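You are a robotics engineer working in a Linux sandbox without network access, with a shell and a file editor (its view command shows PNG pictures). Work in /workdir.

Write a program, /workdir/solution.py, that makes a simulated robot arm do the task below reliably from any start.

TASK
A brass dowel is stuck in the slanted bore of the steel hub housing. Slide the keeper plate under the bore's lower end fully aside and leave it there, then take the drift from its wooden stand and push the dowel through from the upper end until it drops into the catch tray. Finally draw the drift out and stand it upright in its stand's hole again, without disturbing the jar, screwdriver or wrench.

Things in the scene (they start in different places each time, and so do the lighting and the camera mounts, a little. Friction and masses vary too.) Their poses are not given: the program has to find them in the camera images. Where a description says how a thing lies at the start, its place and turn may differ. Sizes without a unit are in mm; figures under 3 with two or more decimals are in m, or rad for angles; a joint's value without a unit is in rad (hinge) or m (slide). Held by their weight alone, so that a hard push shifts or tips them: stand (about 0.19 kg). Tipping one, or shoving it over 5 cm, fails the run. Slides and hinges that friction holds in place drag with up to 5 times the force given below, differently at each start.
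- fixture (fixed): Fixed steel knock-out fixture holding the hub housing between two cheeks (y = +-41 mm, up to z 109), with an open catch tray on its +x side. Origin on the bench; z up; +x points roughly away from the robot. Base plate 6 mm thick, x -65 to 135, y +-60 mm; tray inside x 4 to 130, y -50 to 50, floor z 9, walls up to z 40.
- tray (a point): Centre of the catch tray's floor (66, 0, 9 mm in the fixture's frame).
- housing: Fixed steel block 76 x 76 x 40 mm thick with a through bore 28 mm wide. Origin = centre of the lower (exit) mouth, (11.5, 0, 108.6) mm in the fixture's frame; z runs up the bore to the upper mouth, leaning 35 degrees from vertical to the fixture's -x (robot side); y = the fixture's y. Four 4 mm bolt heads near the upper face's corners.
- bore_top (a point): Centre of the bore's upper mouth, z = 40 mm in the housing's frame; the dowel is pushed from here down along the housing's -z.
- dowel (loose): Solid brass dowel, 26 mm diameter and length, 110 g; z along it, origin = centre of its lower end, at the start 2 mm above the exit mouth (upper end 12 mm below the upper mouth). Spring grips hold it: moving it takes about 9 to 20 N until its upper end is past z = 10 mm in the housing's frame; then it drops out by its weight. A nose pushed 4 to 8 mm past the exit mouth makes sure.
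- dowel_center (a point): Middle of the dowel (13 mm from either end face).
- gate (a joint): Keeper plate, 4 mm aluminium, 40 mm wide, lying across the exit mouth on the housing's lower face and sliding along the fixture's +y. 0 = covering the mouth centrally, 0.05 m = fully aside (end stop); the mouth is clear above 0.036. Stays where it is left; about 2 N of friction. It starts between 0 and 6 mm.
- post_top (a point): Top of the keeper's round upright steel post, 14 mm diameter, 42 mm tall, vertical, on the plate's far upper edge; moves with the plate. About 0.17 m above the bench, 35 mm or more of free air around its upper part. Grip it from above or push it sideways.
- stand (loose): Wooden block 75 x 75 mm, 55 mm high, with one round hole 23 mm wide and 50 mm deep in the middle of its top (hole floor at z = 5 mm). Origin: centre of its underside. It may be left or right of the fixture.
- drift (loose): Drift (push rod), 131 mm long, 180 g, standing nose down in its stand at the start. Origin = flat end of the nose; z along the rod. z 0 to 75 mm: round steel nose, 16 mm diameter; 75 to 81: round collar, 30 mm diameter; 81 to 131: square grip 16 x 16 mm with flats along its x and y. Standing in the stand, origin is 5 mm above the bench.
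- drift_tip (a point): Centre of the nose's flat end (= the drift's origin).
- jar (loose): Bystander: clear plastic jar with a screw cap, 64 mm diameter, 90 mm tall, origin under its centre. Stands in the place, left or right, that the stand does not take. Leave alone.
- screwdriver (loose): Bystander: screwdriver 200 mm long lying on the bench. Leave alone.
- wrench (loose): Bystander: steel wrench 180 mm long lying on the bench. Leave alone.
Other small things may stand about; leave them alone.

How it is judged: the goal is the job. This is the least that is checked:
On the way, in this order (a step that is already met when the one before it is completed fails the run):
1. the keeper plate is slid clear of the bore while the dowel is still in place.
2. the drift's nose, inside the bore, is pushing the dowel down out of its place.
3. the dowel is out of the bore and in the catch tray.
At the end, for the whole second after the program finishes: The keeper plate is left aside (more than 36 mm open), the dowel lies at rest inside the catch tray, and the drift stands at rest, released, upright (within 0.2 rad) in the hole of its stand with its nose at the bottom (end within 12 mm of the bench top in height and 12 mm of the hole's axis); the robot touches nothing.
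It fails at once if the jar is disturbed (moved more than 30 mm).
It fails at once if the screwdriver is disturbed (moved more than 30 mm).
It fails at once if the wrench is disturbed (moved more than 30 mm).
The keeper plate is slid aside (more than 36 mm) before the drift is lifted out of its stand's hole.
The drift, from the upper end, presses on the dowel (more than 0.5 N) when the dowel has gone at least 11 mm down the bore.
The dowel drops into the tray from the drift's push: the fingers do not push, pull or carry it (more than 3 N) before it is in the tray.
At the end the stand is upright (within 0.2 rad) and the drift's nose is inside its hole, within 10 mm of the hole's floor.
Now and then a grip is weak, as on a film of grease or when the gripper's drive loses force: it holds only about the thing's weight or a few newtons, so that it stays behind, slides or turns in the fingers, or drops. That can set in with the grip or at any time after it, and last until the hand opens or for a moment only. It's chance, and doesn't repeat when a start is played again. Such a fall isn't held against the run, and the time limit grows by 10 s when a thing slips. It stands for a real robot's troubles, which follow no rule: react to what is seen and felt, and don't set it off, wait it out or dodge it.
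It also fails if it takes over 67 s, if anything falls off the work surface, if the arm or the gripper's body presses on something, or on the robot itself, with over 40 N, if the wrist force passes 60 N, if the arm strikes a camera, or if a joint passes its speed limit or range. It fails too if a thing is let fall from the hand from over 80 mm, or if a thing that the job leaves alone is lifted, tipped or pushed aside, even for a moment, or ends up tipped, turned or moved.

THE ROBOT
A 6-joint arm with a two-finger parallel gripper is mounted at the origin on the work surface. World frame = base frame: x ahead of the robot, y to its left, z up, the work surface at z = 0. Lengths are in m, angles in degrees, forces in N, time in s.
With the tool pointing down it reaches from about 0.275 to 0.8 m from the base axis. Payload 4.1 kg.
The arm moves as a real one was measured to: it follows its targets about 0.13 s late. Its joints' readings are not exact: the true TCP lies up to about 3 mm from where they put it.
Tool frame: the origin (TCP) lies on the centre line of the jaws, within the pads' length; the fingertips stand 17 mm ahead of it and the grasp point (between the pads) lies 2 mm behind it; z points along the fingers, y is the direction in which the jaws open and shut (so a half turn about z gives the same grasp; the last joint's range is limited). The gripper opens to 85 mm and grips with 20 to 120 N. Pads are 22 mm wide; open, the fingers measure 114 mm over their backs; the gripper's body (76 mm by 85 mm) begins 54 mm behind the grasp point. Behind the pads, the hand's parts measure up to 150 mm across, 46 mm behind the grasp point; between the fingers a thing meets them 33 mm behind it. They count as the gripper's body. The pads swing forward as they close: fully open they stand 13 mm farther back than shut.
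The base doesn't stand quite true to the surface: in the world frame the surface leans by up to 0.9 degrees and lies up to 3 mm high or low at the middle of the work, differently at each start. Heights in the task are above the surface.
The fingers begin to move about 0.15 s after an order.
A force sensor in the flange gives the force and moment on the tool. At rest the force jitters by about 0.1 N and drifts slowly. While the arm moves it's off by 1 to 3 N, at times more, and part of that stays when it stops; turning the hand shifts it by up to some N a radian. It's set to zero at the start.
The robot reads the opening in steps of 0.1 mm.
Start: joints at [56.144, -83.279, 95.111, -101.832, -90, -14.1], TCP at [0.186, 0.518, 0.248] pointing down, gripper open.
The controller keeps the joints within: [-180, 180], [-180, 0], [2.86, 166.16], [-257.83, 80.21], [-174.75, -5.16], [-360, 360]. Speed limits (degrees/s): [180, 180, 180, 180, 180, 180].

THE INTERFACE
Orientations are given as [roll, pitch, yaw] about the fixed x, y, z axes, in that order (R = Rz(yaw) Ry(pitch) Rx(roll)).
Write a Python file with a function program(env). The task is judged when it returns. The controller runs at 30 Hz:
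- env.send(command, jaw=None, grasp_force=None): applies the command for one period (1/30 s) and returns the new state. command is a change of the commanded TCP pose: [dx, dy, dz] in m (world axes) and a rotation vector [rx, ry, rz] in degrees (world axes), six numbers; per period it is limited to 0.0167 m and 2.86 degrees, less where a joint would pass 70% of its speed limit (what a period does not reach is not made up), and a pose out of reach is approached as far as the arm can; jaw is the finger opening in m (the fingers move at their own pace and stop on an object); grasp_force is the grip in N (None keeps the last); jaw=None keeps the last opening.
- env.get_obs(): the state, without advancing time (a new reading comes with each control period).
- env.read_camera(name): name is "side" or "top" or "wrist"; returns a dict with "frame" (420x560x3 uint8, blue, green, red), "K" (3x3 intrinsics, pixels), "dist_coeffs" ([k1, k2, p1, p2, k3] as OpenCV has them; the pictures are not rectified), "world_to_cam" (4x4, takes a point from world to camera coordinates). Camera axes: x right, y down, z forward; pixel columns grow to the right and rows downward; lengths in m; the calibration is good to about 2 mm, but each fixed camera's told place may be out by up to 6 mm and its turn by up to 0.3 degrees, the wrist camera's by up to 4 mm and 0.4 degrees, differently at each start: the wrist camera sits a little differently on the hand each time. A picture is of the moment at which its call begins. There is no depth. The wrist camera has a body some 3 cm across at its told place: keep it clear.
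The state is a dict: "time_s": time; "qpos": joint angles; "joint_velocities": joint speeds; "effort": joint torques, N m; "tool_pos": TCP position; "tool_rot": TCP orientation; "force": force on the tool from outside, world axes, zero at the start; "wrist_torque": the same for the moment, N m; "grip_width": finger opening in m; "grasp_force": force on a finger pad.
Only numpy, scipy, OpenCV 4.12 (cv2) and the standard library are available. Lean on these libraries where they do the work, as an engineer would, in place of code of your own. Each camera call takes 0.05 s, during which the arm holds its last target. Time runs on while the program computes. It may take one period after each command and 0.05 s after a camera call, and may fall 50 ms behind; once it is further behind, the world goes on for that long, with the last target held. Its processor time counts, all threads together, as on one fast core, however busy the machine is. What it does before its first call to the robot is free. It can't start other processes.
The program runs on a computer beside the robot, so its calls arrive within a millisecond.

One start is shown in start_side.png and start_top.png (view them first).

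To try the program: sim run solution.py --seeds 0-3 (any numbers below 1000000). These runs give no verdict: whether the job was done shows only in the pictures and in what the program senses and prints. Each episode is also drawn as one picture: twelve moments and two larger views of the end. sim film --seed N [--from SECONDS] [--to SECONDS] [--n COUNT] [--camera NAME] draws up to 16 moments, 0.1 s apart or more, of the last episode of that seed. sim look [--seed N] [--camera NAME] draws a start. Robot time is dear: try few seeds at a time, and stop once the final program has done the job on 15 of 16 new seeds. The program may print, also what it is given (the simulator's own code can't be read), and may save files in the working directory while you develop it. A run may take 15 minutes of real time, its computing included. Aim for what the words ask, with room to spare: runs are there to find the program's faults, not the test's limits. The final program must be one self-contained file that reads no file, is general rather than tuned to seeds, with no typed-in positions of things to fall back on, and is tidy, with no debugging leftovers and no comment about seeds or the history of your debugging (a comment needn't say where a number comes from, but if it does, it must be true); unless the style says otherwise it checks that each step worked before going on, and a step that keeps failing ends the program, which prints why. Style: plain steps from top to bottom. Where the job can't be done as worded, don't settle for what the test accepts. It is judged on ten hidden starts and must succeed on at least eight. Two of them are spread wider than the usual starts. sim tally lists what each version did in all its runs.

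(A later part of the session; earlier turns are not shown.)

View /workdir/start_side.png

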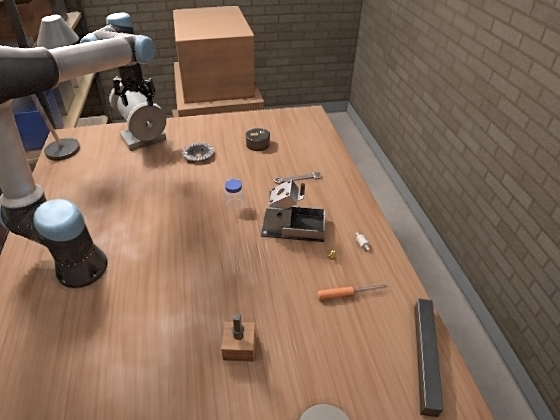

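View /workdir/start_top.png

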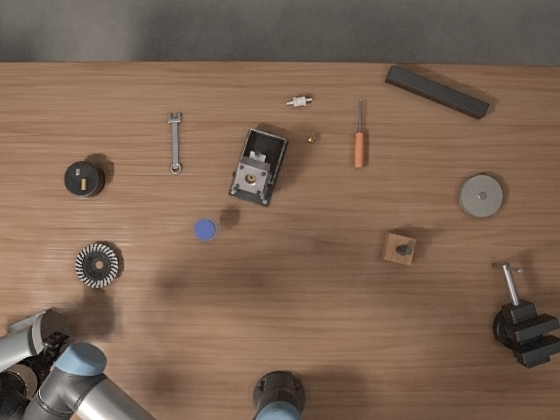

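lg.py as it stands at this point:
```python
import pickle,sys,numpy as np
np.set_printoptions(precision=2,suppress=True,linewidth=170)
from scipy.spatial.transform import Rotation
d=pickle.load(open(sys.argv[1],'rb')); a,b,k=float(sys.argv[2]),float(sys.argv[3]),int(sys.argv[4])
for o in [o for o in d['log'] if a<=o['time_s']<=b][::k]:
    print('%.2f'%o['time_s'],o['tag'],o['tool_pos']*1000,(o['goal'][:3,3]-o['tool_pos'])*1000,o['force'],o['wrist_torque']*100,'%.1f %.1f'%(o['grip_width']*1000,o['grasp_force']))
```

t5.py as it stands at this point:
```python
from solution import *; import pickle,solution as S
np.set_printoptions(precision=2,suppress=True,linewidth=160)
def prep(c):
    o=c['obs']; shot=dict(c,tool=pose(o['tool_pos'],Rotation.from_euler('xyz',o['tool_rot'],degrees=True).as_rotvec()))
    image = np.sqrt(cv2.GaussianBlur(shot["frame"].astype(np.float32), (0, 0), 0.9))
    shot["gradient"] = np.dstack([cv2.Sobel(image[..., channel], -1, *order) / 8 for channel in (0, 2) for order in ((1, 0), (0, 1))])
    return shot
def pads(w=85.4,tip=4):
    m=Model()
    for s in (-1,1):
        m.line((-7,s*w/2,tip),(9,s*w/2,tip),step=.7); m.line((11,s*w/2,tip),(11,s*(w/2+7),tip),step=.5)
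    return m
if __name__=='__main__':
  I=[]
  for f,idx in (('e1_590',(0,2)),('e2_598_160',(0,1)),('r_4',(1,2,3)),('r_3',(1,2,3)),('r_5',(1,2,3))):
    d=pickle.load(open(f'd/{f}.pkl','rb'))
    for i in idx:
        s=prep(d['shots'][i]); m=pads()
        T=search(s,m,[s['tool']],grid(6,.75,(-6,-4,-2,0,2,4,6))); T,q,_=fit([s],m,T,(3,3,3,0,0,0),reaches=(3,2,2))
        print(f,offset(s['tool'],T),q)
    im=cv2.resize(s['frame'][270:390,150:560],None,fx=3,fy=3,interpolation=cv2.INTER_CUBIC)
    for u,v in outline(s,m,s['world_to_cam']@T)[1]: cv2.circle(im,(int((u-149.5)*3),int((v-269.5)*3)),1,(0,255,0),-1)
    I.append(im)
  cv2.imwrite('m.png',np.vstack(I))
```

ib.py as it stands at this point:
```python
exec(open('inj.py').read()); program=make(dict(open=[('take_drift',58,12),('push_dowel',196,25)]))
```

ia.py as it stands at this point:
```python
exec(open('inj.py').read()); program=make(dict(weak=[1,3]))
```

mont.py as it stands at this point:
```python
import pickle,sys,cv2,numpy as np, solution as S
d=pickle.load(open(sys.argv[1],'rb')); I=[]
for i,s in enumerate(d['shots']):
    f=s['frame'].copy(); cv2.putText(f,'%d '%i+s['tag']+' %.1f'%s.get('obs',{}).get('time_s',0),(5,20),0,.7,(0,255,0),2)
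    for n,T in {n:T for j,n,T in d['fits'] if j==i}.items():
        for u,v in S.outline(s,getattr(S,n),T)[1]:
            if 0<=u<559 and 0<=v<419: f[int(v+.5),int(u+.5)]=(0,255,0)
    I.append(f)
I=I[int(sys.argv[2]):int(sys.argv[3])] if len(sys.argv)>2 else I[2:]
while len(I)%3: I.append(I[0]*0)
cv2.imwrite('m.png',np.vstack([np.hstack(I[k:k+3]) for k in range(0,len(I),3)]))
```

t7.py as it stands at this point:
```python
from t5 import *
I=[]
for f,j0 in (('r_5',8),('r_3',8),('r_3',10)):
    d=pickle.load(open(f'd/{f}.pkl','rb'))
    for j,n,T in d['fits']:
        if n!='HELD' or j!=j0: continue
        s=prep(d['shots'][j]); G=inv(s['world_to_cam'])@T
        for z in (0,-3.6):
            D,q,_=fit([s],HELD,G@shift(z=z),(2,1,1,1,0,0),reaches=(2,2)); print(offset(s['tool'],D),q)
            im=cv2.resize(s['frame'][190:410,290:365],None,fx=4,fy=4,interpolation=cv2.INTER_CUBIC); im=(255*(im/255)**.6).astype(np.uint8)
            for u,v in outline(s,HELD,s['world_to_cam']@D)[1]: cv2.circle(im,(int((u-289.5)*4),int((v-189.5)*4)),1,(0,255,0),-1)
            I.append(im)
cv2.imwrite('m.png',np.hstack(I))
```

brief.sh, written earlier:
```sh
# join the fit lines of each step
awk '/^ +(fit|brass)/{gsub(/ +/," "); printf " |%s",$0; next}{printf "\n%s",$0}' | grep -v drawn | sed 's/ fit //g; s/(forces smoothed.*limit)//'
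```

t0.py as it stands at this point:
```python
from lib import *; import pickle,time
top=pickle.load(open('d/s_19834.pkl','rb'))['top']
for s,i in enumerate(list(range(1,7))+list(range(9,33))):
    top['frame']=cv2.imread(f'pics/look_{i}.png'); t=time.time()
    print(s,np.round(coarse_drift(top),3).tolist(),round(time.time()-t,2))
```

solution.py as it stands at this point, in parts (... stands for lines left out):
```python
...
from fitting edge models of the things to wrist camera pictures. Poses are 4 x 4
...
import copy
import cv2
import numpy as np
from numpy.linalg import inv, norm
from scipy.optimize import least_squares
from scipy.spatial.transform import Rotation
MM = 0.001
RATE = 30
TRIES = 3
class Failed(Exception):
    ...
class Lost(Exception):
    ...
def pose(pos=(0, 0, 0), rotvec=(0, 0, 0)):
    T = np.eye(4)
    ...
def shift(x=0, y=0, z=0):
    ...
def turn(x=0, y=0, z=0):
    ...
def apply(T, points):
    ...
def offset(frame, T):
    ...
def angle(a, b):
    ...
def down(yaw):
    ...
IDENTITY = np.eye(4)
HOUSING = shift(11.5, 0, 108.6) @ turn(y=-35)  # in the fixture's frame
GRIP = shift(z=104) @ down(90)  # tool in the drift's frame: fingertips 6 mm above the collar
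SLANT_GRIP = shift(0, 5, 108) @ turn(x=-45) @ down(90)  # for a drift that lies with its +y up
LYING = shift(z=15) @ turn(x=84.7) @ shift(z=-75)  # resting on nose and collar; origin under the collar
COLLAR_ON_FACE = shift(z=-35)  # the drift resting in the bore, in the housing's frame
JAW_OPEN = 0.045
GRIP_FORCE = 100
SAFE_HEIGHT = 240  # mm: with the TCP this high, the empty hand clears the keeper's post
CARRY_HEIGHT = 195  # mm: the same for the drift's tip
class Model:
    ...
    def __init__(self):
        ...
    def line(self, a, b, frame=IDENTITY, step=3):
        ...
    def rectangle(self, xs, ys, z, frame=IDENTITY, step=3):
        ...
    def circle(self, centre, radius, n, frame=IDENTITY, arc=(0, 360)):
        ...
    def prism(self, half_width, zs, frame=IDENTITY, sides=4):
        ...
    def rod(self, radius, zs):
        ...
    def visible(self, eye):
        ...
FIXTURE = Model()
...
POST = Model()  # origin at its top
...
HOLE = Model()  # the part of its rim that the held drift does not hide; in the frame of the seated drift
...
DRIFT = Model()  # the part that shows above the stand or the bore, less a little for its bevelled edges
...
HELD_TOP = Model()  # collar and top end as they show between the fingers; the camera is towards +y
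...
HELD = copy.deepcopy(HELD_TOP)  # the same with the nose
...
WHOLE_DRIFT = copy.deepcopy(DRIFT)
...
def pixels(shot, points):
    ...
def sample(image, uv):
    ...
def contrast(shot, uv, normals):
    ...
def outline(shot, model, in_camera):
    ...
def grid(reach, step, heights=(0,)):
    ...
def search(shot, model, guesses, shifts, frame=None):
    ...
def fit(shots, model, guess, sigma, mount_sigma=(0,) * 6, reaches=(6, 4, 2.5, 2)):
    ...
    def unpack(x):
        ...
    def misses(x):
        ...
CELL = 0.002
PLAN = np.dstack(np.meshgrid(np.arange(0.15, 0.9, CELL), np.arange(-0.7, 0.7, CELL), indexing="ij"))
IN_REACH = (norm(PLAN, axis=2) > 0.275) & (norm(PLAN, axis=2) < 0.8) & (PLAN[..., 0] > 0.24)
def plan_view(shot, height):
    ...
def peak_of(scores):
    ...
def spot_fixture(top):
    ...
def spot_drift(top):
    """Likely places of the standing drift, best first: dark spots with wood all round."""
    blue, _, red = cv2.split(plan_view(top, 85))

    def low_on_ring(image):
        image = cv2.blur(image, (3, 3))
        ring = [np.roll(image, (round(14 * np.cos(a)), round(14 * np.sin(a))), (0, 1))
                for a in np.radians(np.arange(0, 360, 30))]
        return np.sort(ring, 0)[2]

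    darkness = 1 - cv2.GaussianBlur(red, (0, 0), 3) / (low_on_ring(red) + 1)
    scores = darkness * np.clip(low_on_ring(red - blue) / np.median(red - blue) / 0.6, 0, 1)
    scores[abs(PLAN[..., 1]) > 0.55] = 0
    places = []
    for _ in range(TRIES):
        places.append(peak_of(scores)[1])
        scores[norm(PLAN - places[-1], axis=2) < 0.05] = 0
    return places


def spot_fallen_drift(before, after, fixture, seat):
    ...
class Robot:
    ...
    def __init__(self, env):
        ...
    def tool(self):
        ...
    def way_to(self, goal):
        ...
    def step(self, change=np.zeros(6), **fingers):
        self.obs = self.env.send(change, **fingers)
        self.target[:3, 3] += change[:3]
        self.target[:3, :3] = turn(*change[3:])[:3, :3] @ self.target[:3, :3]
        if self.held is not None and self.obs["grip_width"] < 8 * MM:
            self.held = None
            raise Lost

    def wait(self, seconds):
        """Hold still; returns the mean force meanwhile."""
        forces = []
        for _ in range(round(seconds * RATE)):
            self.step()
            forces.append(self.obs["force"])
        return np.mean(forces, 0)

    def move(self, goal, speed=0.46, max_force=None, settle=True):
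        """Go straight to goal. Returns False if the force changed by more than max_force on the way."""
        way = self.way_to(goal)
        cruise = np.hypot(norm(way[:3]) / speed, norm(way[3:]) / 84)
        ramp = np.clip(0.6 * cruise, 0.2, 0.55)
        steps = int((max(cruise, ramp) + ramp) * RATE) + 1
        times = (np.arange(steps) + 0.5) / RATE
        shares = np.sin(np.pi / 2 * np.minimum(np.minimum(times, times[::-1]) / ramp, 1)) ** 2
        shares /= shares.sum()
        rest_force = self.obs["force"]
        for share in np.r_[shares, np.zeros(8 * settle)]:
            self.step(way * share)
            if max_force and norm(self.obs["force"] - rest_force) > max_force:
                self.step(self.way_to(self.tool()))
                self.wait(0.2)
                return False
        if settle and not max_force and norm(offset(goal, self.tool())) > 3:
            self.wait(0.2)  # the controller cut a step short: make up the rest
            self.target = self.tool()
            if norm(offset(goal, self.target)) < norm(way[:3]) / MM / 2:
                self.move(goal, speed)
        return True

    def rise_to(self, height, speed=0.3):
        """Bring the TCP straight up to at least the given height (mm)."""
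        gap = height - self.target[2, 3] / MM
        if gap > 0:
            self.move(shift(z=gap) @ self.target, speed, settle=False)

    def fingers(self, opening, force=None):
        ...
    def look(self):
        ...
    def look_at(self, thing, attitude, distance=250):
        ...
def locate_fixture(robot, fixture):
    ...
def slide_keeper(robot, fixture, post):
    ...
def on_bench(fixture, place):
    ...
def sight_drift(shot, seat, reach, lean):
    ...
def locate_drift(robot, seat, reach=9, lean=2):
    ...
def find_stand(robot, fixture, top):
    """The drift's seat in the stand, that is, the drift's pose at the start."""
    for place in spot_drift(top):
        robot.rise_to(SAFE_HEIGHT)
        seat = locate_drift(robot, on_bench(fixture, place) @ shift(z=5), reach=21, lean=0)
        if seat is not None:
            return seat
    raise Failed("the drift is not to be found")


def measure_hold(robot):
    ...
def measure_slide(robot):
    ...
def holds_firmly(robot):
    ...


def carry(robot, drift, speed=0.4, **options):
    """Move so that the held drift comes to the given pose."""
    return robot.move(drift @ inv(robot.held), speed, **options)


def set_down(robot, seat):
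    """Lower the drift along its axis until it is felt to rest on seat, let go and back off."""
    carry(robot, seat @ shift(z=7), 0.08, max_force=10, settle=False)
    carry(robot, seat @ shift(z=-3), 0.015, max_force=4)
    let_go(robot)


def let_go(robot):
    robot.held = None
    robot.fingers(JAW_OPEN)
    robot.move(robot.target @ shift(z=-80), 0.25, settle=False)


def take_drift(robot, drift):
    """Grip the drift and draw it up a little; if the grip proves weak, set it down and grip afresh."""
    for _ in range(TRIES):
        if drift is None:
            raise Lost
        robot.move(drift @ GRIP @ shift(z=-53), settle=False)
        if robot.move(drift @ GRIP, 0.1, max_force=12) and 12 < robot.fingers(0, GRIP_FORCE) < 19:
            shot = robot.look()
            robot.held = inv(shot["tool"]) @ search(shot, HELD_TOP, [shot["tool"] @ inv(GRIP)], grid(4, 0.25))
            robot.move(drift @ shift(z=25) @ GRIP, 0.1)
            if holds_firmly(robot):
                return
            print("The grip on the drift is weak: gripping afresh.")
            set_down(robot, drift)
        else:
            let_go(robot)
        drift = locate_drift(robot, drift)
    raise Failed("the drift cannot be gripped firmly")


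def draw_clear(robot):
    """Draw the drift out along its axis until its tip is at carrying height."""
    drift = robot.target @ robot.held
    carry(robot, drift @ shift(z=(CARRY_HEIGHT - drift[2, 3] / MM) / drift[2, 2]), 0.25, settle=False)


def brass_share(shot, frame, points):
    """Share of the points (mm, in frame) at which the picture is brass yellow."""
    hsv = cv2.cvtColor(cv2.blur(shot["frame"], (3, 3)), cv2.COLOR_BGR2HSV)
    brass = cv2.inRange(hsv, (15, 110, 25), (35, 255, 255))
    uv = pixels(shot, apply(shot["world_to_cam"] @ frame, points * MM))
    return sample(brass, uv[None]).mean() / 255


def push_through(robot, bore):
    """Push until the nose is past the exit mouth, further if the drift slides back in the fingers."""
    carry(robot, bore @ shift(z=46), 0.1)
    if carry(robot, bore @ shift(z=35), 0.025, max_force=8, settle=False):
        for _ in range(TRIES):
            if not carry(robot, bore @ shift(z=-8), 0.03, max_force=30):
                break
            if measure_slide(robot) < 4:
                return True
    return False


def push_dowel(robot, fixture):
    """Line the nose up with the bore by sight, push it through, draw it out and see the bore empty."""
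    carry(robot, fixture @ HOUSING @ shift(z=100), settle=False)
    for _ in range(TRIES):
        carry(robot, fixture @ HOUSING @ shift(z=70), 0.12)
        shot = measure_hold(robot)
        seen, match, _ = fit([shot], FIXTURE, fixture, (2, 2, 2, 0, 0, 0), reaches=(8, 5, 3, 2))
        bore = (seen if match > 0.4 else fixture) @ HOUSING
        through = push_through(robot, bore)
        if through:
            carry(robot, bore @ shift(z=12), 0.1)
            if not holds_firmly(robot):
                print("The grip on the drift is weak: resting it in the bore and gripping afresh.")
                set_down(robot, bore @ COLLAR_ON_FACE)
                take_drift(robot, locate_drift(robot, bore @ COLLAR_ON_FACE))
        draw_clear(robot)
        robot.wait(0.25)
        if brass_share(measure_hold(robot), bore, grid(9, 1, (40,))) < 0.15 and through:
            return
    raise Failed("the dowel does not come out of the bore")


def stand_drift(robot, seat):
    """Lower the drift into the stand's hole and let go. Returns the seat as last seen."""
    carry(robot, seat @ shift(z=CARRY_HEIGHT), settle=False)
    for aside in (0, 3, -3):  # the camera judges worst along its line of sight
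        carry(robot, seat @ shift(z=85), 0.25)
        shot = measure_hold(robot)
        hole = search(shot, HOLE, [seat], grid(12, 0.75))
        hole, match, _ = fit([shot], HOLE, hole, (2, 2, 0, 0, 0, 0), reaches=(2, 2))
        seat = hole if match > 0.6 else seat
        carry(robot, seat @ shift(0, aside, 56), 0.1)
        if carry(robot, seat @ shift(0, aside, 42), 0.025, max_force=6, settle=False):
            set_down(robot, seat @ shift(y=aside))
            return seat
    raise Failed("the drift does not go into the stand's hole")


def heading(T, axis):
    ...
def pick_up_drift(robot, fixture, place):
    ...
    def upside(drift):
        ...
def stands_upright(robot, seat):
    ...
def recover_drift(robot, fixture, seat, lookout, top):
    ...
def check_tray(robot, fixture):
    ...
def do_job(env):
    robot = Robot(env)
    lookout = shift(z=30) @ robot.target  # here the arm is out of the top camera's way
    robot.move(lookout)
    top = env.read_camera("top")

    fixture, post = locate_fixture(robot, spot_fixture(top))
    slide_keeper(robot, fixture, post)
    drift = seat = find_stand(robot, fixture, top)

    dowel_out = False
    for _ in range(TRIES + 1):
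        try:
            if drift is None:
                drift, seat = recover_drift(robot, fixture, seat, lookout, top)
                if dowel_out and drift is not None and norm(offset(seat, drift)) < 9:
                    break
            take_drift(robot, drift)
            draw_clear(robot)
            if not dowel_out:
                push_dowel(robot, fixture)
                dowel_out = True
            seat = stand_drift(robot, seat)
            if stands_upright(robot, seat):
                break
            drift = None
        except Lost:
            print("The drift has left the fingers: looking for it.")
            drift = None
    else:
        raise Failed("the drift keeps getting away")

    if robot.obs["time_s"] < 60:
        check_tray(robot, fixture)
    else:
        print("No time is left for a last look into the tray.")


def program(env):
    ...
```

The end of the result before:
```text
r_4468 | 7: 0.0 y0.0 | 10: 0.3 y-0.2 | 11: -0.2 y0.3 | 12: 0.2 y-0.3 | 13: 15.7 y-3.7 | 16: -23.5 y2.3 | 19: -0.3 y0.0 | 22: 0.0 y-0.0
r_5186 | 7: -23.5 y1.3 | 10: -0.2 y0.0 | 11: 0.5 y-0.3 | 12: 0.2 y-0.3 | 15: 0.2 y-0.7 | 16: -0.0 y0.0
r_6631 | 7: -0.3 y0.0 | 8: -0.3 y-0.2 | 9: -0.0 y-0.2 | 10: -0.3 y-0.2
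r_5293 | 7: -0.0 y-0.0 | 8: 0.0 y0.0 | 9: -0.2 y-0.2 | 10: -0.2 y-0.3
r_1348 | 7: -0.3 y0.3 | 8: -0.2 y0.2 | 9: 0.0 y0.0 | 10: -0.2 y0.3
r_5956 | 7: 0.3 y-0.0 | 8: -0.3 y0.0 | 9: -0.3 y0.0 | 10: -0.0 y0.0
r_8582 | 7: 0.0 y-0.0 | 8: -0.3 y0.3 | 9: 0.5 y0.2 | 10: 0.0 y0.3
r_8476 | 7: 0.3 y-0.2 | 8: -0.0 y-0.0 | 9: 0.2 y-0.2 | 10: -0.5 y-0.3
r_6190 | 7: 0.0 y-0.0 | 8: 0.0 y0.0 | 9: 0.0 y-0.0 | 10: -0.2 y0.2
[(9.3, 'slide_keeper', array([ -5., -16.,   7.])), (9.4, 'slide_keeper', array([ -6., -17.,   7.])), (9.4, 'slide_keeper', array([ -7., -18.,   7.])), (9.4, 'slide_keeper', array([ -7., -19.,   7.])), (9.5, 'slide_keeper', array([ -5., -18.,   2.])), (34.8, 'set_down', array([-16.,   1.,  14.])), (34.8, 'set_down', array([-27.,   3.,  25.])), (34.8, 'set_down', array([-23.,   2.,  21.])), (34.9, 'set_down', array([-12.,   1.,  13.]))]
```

```bash
cd /workdir; python3 lg.py d/r_5186.pkl 33.7 35.1 2 | cut -d'[' -f1,2,4,5; cat > t10.py <<'E'
from t5 import *
class R: pass
for f,j in (('r_4468',16),('r_5186',7)):
    d=pickle.load(open(f'd/{f}.pkl','rb')); s=prep(d['shots'][j])
    T=[T for k,n,T in d['fits'] if k==j][0]; h=inv(s['tool'])@inv(s['world_to_cam'])@T
    for y in (0,-1,-2):
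        r=R(); r.look=lambda:s; r.held=h@shift(y=y); print(f,y,measure_slide(r))
E
python3 t10.py
```

```text
33.72 set_down [418.13 127.31 183.09] [-1.3   1.16 -2.33] [ 23.15 119.99   0.45] 14.8 98.1
33.78 set_down [420.93 126.75 179.03] [ 1.11 -1.42 -1.39] [ 25.98 121.81   2.33] 14.8 98.1
33.85 set_down [423.53 126.23 175.21] [ 0.4  -0.77 -0.9 ] [ 24.57 120.18   2.55] 14.8 98.1
33.92 set_down [425.58 125.79 172.11] [-0.19 -0.37 -1.78] [ 25.63 120.24   1.86] 14.8 98.1
33.98 set_down [426.89 125.51 170.14] [-0.18  0.14 -1.56] [ 25.95 124.8    1.63] 14.8 98.1
34.05 set_down [427.53 125.39 169.22] [-0.55 -0.31 -1.22] [ 25.34 122.23   1.85] 14.8 98.1
34.12 set_down [427.8  125.35 168.95] [ 0.25  0.3  -2.04] [ 23.29 119.37  -0.21] 14.8 98.1
34.18 set_down [427.95 125.33 168.77] [-0.68 -0.   -1.51] [ 24.06 120.37   1.84] 14.8 98.1
34.25 set_down [428.12 125.3  168.56] [-0.71  0.12 -1.38] [ 24.71 120.09   0.31] 14.8 98.1
34.32 set_down [428.39 125.26 168.2 ] [-1.36  0.04 -1.58] [ 24.19 118.95   1.67] 14.8 98.1
34.38 set_down [428.76 125.19 167.64] [-0.7  -0.17 -1.47] [ 23.35 118.94   1.8 ] 14.8 98.1
34.45 set_down [429.22 125.1  167.  ] [-0.93 -0.72 -1.58] [ 25.2  120.68   4.3 ] 14.8 98.1
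34.52 set_down [429.72 125.   166.26] [-0.77 -0.41 -1.49] [ 27.05 122.06   3.61] 14.8 98.1
34.58 set_down [430.25 124.89 165.51] [-0.5  -0.26 -2.14] [ 23.24 118.31   1.84] 14.8 98.1
34.65 set_down [430.79 124.78 164.73] [-0.11 -0.2  -1.99] [ 23.51 119.9    0.72] 14.8 98.1
34.72 set_down [431.32 124.67 163.95] [ 0.04 -0.44 -1.85] [ 24.65 120.2   -0.31] 14.8 98.1
34.78 set_down [432.02 124.68 163.78] [-27.35   2.67  24.93] [ 18.87 327.08 -31.86] 14.8 102.6
34.85 set_down [432.11 124.79 164.1 ] [-12.     0.86  12.69] [ 18.72 159.82  -7.96] 14.8 100.5
34.92 set_down [431.97 124.8  164.18] [-3.76  0.97  5.37] [33.36 76.6  14.48] 14.8 99.1
34.98 set_down [431.86 124.77 164.12] [-3.58  0.56  5.46] [36.64 80.62 16.94] 14.8 99.0
35.05 set_down [431.81 124.76 164.09] [-3.04  0.67  4.75] [37.03 80.56 15.64] 14.8 99.0
r_4468 0 -23.50000000000013
r_4468 -1 -25.00000000000002
r_4468 -2 -26.249999999999996
r_5186 0 -23.5
r_5186 -1 -25.25
r_5186 -2 -27.000000000000004
```

```bash
cd /workdir; python3 - <<'E'
s=open('solution.py').read()
def rep(a,b):
    global s
    assert a in s,a
    s=s.replace(a,b)
def between(a,b,new):
    global s
    i=s.index(a); j=s.index(b,i); s=s[:i]+new+s[j:]
rep("max_force=None, settle=True):","max_force=None, settle=True, make_up=True):")
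between("        rest_force = self.obs","    def rise_to",'''        rest_force, rushed = self.obs["force"], False
        for share in np.r_[shares, np.zeros(8 * settle)]:
            self.step(way * share)
            rushed |= abs(self.obs["joint_velocities"]).max() > 105
            if max_force and norm(self.obs["force"] - rest_force) > max_force:
                self.step(self.way_to(self.tool()))
                self.wait(0.2)
                return False
        # Near a joint's speed limit or the edge of its reach the controller drops part of a step.
        if not max_force and (rushed or settle and norm(offset(goal, self.tool())) > 3):
            self.wait(0.2 if settle else 0.4)
            self.target = self.tool()
            if make_up and norm(offset(goal, self.target)) > 1:
                self.move(goal, speed / 2, make_up=False)
        return True

''')
between("    def wait","    def move",'''    def wait(self, seconds):
        for _ in range(round(seconds * RATE)):
            self.step()

''')
between("def set_down","def let_go",'''def travel(robot, drift):
    """Bring the held drift to the given pose by way of carrying height: up, across and down."""
    robot.rise_to((robot.target - robot.target @ robot.held)[2, 3] / MM + CARRY_HEIGHT)
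    carry(robot, shift(z=CARRY_HEIGHT - drift[2, 3] / MM) @ drift, settle=False)
    carry(robot, drift, 0.25)


def set_down(robot, seat):
    """Lower the drift along its axis onto seat, let go and back off."""
    carry(robot, seat @ shift(z=6), 0.08, max_force=10, settle=False)
    carry(robot, seat, 0.008, max_force=4)
    let_go(robot)


''')
between("def draw_clear","def brass_share","")
rep("bore @ shift(z=35), 0.025","bore @ shift(z=35), 0.018")
rep('''    carry(robot, fixture @ HOUSING @ shift(z=100), settle=False)
    for _ in range(TRIES):
        carry(robot, fixture @ HOUSING @ shift(z=70), 0.12)
''','''    travel(robot, fixture @ HOUSING @ shift(z=70))
    for _ in range(TRIES):
''')
rep('''        draw_clear(robot)
        robot.wait(0.25)
        if brass_share(measure_hold(robot), bore, grid(9, 1, (40,))) < 0.15 and through:''','''        draw_back(robot, bore @ shift(z=70))
        if through and brass_share(robot.look(), bore @ shift(y=4), grid(6, 1, (40,))) < 0.15:''')
rep('''def brass_share''','''def draw_back(robot, level):
    """Draw the held drift back along the z axis of level until its tip is there, without shifting it sideways."""
    distance = -offset(level, robot.target @ robot.held)[2]
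    robot.move(pose(level[:3, 2] * distance * MM) @ robot.target, 0.2)


def brass_share''')
rep('''    carry(robot, seat @ shift(z=CARRY_HEIGHT), settle=False)
    for aside in (0, 3, -3):  # the camera judges worst along its line of sight
        carry(robot, seat @ shift(z=85), 0.25)
''','''    travel(robot, seat @ shift(z=85))
    for aside in (0, 3, -3):  # the camera judges worst along its line of sight
''')
rep('''            return seat
    raise Failed("the drift does not go''','''            return seat
        draw_back(robot, seat @ shift(z=85))
    raise Failed("the drift does not go''')
rep('''            take_drift(robot, drift)
            draw_clear(robot)
''','''            take_drift(robot, drift)
            draw_back(robot, drift @ shift(z=105))
''')
rep("        if gap > 0:","        if gap > 3:")
rep("    scores[abs(PLAN[..., 1]) > 0.55] = 0\n","    scores[abs(PLAN[..., 1]) > 0.55] = 0  # the ends of the bench hold other equipment\n")
open('solution.py','w').write(s)
E
cat > t11.py <<'E'
from t5 import *
top=pickle.load(open('d/s_19834.pkl','rb'))['top']
for s,i in enumerate(list(range(1,7))+list(range(9,33))):
    top['frame']=cv2.imread(f'pics/look_{i}.png'); print(s,spot_fixture(top)[:2,3],spot_drift(top)[0],end=' | ')
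E
python3 t11.py
echo "exec(open('inj.py').read()); program=make(dict(open=[('push_dowel',222,25)]))" > ib.py
sim run ib.py --seeds 13 | sh brief.sh;  sim run ia.py --seeds 25 | sh brief.sh
```

```text
0 [ 0.59 -0.07] [0.59 0.34] | 1 [0.59 0.17] [ 0.47 -0.29] | 2 [ 0.6  -0.07] [0.49 0.34] | 3 [ 0.59 -0.08] [0.54 0.2 ] | 4 [0.53 0.11] [ 0.53 -0.26] | 5 [0.54 0.01] [0.42 0.21] | 6 [0.55 0.  ] [0.35 0.42] | 7 [ 0.63 -0.05] [ 0.43 -0.2 ] | 8 [0.46 0.02] [0.49 0.33] | 9 [ 0.52 -0.14] [0.52 0.19] | 10 [ 0.55 -0.15] [ 0.41 -0.3 ] | 11 [ 0.55 -0.1 ] [ 0.42 -0.35] | 12 [0.48 0.11] [ 0.62 -0.35] | 13 [ 0.63 -0.07] [ 0.48 -0.35] | 14 [0.51 0.05] [ 0.38 -0.36] | 15 [ 0.55 -0.04] [ 0.4  -0.35] | 16 [0.48 0.08] [ 0.51 -0.17] | 17 [0.64 0.  ] [ 0.43 -0.26] | 18 [0.54 0.06] [ 0.4  -0.37] | 19 [0.56 0.11] [ 0.52 -0.15] | 20 [0.59 0.05] [0.37 0.3 ] | 21 [ 0.63 -0.  ] [0.45 0.29] | 22 [ 0.56 -0.14] [ 0.38 -0.23] | 23 [ 0.58 -0.07] [ 0.48 -0.24] | 24 [0.51 0.05] [0.43 0.18] | 25 [ 0.45 -0.16] [0.47 0.18] | 26 [ 0.6  -0.06] [ 0.37 -0.41] | 27 [ 0.6  -0.09] [ 0.5 -0.3] | 28 [0.59 0.15] [ 0.57 -0.2 ] | 29 [ 0.64 -0.07] [ 0.46 -0.36] | 
seed 13: ran (44.83 s, 1.4 s of it while the program computed)
  peaks : {'wrist_N': 19.44, 'joint_speed': 0.45}
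  printed:
    1.1 locate_fixture |FIXTURE [610.4 -63.3 0.6 0.1 0.6 -8. ] q 0.83 [ 2. -0.3 -0.4 0.1 0.1 0. ] |POST [666.5 -70.3 175.5 0.1 0.6 -8. ] q 0.71 
    5.8 slide_keeper |POST [673.2 -22.1 175.4 0.1 0.6 -8. ] q 0.80 
    11.7 locate_drift |DRIFT [ 459.3 -341.1 6.4 0.3 0.5 13.9] q 0.83  |DRIFT [ 459.3 -341.1 6.4 0.3 0.5 13.2] q 0.82 
    14.9 take_drift
    18.8 push_dowel |HELD [ -0.3 -0.2 104.2 179.9 0. 90. ] q 0.81  |HELD [ -0.3 -0.2 104.2 179.9 0. 90. ] q 0.82  |FIXTURE [610.2 -63.1 -1.5 0.1 0.6 -8. ] q 0.63 
    INJECT push_dowel | brass 0.000
    27.3 stand_drift
    The drift has left the fingers: looking for it.
    27.6 recover_drift
    27.7 locate_drift |DRIFT [636.8 -66. 76.1 1. -34.4 -9.7] q 0.81  |DRIFT [636.2 -63.2 75.7 1.1 -34. -7.6] q 0.80 
    29.2 take_drift
    33.0 stand_drift |HELD [ -0.3 -0. 104. 179.9 0. 90. ] q 0.48  |HELD [-10.2 1.2 105.6 176.2 0. 90. ] q 0.63  |HOLE [ 460.3 -341. 6.4 0.3 0.5 13.2] q 0.75  |HELD [ -9.7 1. 105.7 176.4 0. 90. ] q 0.68  |HELD [ -5.4 0.5 111.9 -179.7 0. 90. ] q 0.75  |HOLE [ 460.9 -340.4 6.4 0.3 0.5 13.2] q 0.71  |HELD [ -9.7 1. 105.7 176.4 -0. 90. ] q 0.68  |HELD [ -5.4 0.5 111.8 -179.7 0. 90. ] q 0.74  |HOLE [ 461.3 -340.4 6.4 0.3 0.5 13.2] q 0.58 
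    Stopped: the drift does not go into the stand's hole
    d/r_4468.pkl
1 run

seed 25: ran (55.39 s, 1.09 s of it while the program computed)
  peaks : {'wrist_N': 21.95, 'joint_speed': 0.6}
  printed:
    1.1 locate_fixture |FIXTURE [ 426.5 -155.2 1.7 -0.3 0.9 -4.2] q 0.82 [-1.8 1.2 -0.3 -0. -0.3 -0.1] |POST [ 483.9 -155.7 175.7 -0.3 0.9 -4.2] q 0.79 
    5.8 slide_keeper |POST [ 487.6 -108.9 175.5 -0.3 0.9 -4.2] q 0.80 
    11.6 locate_drift |DRIFT [460.2 187.4 5. 0.3 0.9 28.9] q 0.85  |DRIFT [460.3 187.2 4.9 0.3 0.9 27.8] q 0.81 
    14.9 take_drift
    The grip on the drift is weak: gripping afresh.
    17.8 set_down
    20.7 locate_drift |DRIFT [459.6 187.4 4.9 0.2 0.9 22.5] q 0.85  |DRIFT [459.7 187.7 5. 0.4 0.7 24.3] q 0.83 
    26.1 push_dowel |HELD [ -0.4 0. 103.9 -179.8 0. 90. ] q 0.83  |HELD [ -1.4 0.2 106. -180. -0. 90. ] q 0.88  |FIXTURE [ 427. -154.9 0.1 -0.3 0.9 -4.2] q 0.63 
    The grip on the drift is weak: resting it in the bore and gripping afresh.
    33.9 set_down
    37.0 locate_drift |DRIFT [ 455.2 -156.3 76.5 0.8 -34.1 -6. ] q 0.80  |DRIFT [ 454.8 -153.7 76.4 1.3 -33.9 -4.6] q 0.80 
    38.7 take_drift | brass 0.000
    42.6 stand_drift |HELD [ -2.2 0. 104.3 179.5 0. 90. ] q 0.61  |HELD [ -4.1 0.1 107.9 179.9 0. 90. ] q 0.79  |HOLE [461.6 187.6 4.9 0.3 0.9 27.8] q 0.85 
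    47.5 set_down |DRIFT [460.9 188.1 4.9 0.4 0.7 30.5] q 0.90 
    51.1 check_tray | brass 0.036
    Done: the keeper is aside, the dowel is out and the drift is in its stand.
    d/r_3913.pkl
1 run
```

```bash
cd /workdir; python3 mont.py d/r_4468.pkl 13 22; python3 lg.py d/r_4468.pkl 30.8 38.6 6 | cut -d'[' -f1,2,4,5
```

View /workdir/m.png

```text
30.82 take_drift [578.29 -57.5  161.93] [-0.75 -0.44 -1.37] [12.93 90.7  -2.37] 45.0 0.0
31.02 take_drift [578.29 -57.51 161.93] [-1.01 -0.7  -1.68] [12.77 90.61 -2.14] 24.3 0.0
31.23 take_drift [578.52 -57.54 162.33] [0.82 0.3  0.38] [ 6.71 13.13 -0.68] 14.8 98.6
31.48 take_drift [577.93 -57.55 163.06] [ 4.09 -0.28 -1.69] [ -3.95 -34.94  -5.58] 14.8 97.9
31.68 take_drift [570.53 -56.78 174.01] [ 2.92 -1.23 -1.61] [ 1.7   7.73 -2.69] 14.8 97.8
31.88 take_drift [564.97 -56.21 182.24] [ 0.85 -0.75 -2.03] [ 6.85 37.64 -1.65] 14.8 98.1
32.12  [564.55 -56.16 182.87] [ 2.7  -0.49 -1.95] [ 0.83  7.08 -2.02] 14.8 98.1
32.33  [561.15 -55.86 187.71] [ 4.94 -0.21 -3.37] [ -3.71 -38.65  -4.09] 14.8 97.9
32.52  [543.79 -54.19 213.55] [ 1.68  0.25 -1.99] [11.92 66.8  -1.09] 14.8 98.2
32.73  [525.12 -52.33 241.43] [-2.37 -0.1  -2.66] [ 19.24 119.87  -2.85] 14.8 98.2
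32.92  [520.05 -51.76 248.55] [-0.31  0.12 -2.43] [ 16.01 120.86  -1.25] 14.8 98.2
33.12 stand_drift [519.73 -51.7  248.78] [-0.82  0.44 -3.34] [ 17.82 122.89  -1.57] 14.8 98.2
33.33 stand_drift [519.74 -51.72 260.84] [-1.93  0.31 -4.24] [ 18.49 122.64  -1.93] 14.8 98.2
33.52 stand_drift [519.89 -51.77 278.33] [-0.41 -0.15 -4.35] [ 22.09 113.46  -1.06] 14.8 98.2
33.73 stand_drift [518.78 -56.1  280.11] [-0.06  1.81 -4.34] [ 29.95 117.5    5.93] 14.8 98.2
33.92 stand_drift [512.78 -86.31 281.98] [-0.73  2.97 -2.68] [ 29.56 107.61   5.34] 14.8 98.2
34.12 stand_drift [ 501.28 -144.07  285.89] [ 1.95 -0.49 -0.45] [ 7.5  85.24  0.04] 14.8 98.2
34.33 stand_drift [ 487.99 -207.95  290.19] [-0.89 -2.32 -0.93] [ 0.3  58.1  -0.48] 14.8 98.0
34.52 stand_drift [ 474.64 -271.58  294.4 ] [-0.31  0.34 -0.87] [-7.67 30.32  0.01] 14.8 98.0
34.73 stand_drift [ 463.99 -321.54  297.45] [ 0.32 -0.49 -1.34] [-20.14   8.91   0.82] 14.8 98.0
34.92 stand_drift [ 459.9  -340.06  298.62] [ 0.73 -1.3  -0.54] [-11.11  -1.01   2.24] 14.8 98.0
35.12 stand_drift [ 459.65 -341.96  291.61] [1.47 0.31 2.04] [-3.67 -1.91  2.16] 14.8 98.1
35.33 stand_drift [ 459.69 -342.09  250.62] [ 1.5  -2.12  0.13] [-2.78 -2.45  2.68] 14.8 98.1
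35.52 stand_drift [ 459.41 -341.77  206.58] [ 0.03 -1.06 -1.55] [-2.85 -2.33  2.  ] 14.8 98.0
35.73 stand_drift [ 459.38 -341.74  195.67] [ 0.98 -0.41 -1.39] [-1.42 -2.31  3.78] 14.8 98.0
36.13 stand_drift [ 459.45 -341.77  195.17] [ 1.42 -0.66 -0.87] [-2.46 -1.65  3.58] 14.8 98.0
36.33 stand_drift [ 459.69 -340.82  187.04] [ 1.14  0.02 -0.77] [-4.48 -3.32  4.14] 14.8 98.1
36.53 stand_drift [ 459.93 -339.05  171.73] [ 1.75 -1.46 -2.86] [-15.51  -4.76   2.55] 14.8 98.1
36.73 stand_drift [ 460.04 -338.67  168.37] [ 0.04 -1.53 -1.65] [-15.78  -4.39  -0.48] 14.8 98.1
36.93 stand_drift [ 460.06 -338.64  168.25] [ 0.37 -1.29 -1.32] [-16.52  -5.3    1.67] 14.8 98.1
37.13 stand_drift [ 460.06 -338.66  166.57] [ 0.4  -1.29 -1.36] [-17.54  -4.94   0.66] 14.8 98.1
37.33 stand_drift [ 460.   -338.63  162.08] [-0.01 -0.84 -1.2 ] [-15.19  -5.91   0.55] 14.8 98.1
37.53 stand_drift [ 460.25 -339.11  159.06] [-1.35  1.37 19.24] [121.49 108.05   7.19] 14.8 101.1
37.73 stand_drift [ 460.2  -338.9   159.47] [ 0.45 -0.53  4.43] [19.36 11.58  1.85] 14.8 98.9
37.93 stand_drift [ 459.98 -338.6   165.56] [-0.01 -0.55 -3.31] [-12.77  -4.27   2.43] 14.8 98.2
38.13 stand_drift [ 460.55 -339.05  191.17] [ 0.6  -1.   -1.68] [-11.66  -4.79   3.16] 14.8 98.2
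38.33 stand_drift [ 460.48 -338.92  197.08] [ 1.4  -1.4  -2.51] [-12.71  -3.16   3.92] 14.8 98.2
```

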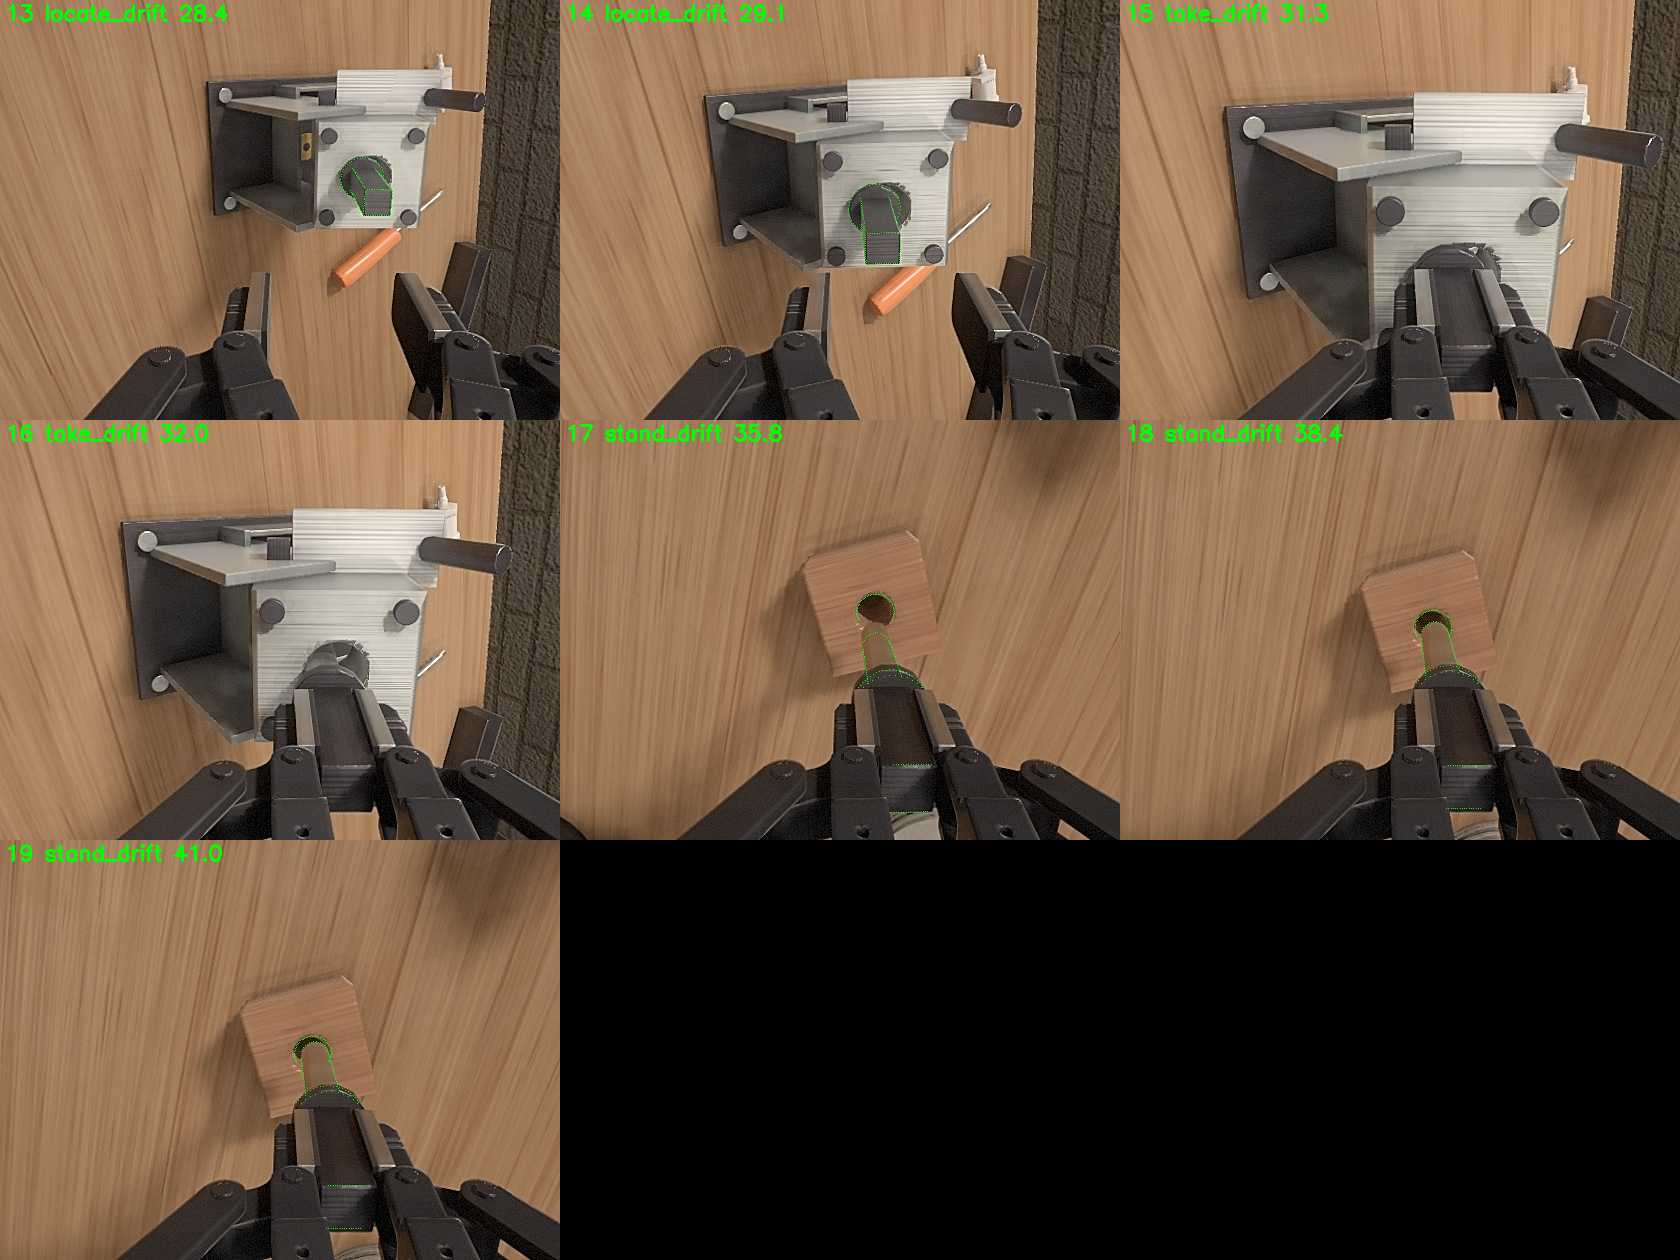

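```bash
cd /workdir; cat > t7.py <<'E'
from t5 import *
I=[]; d=pickle.load(open(f'd/r_4468.pkl','rb'))
F={j:[] for j,n,T in d['fits']}
for j,n,T in d['fits']:
    if n=='HELD': F[j].append(T)
j0=min(j for j in F if F[j]); print(j0)
for j,T in ((j0,F[j0][0]),(17,F[j0][0]),(17,F[17][1]),(18,F[j0][0]),(18,F[18][0]),(18,F[18][1])):
    s=prep(d['shots'][j])
    im=cv2.resize(s['frame'][185:405,295:370],None,fx=4,fy=4,interpolation=cv2.INTER_CUBIC); im=(255*(im/255)**.6).astype(np.uint8)
    for u,v in outline(s,HELD,T)[1]: cv2.circle(im,(int((u-294.5)*4),int((v-184.5)*4)),1,(0,255,0),-1)
    I.append(im)
cv2.imwrite('m.png',np.hstack(I))
E
python3 t7.py
```

View /workdir/m.png

```text
9
```

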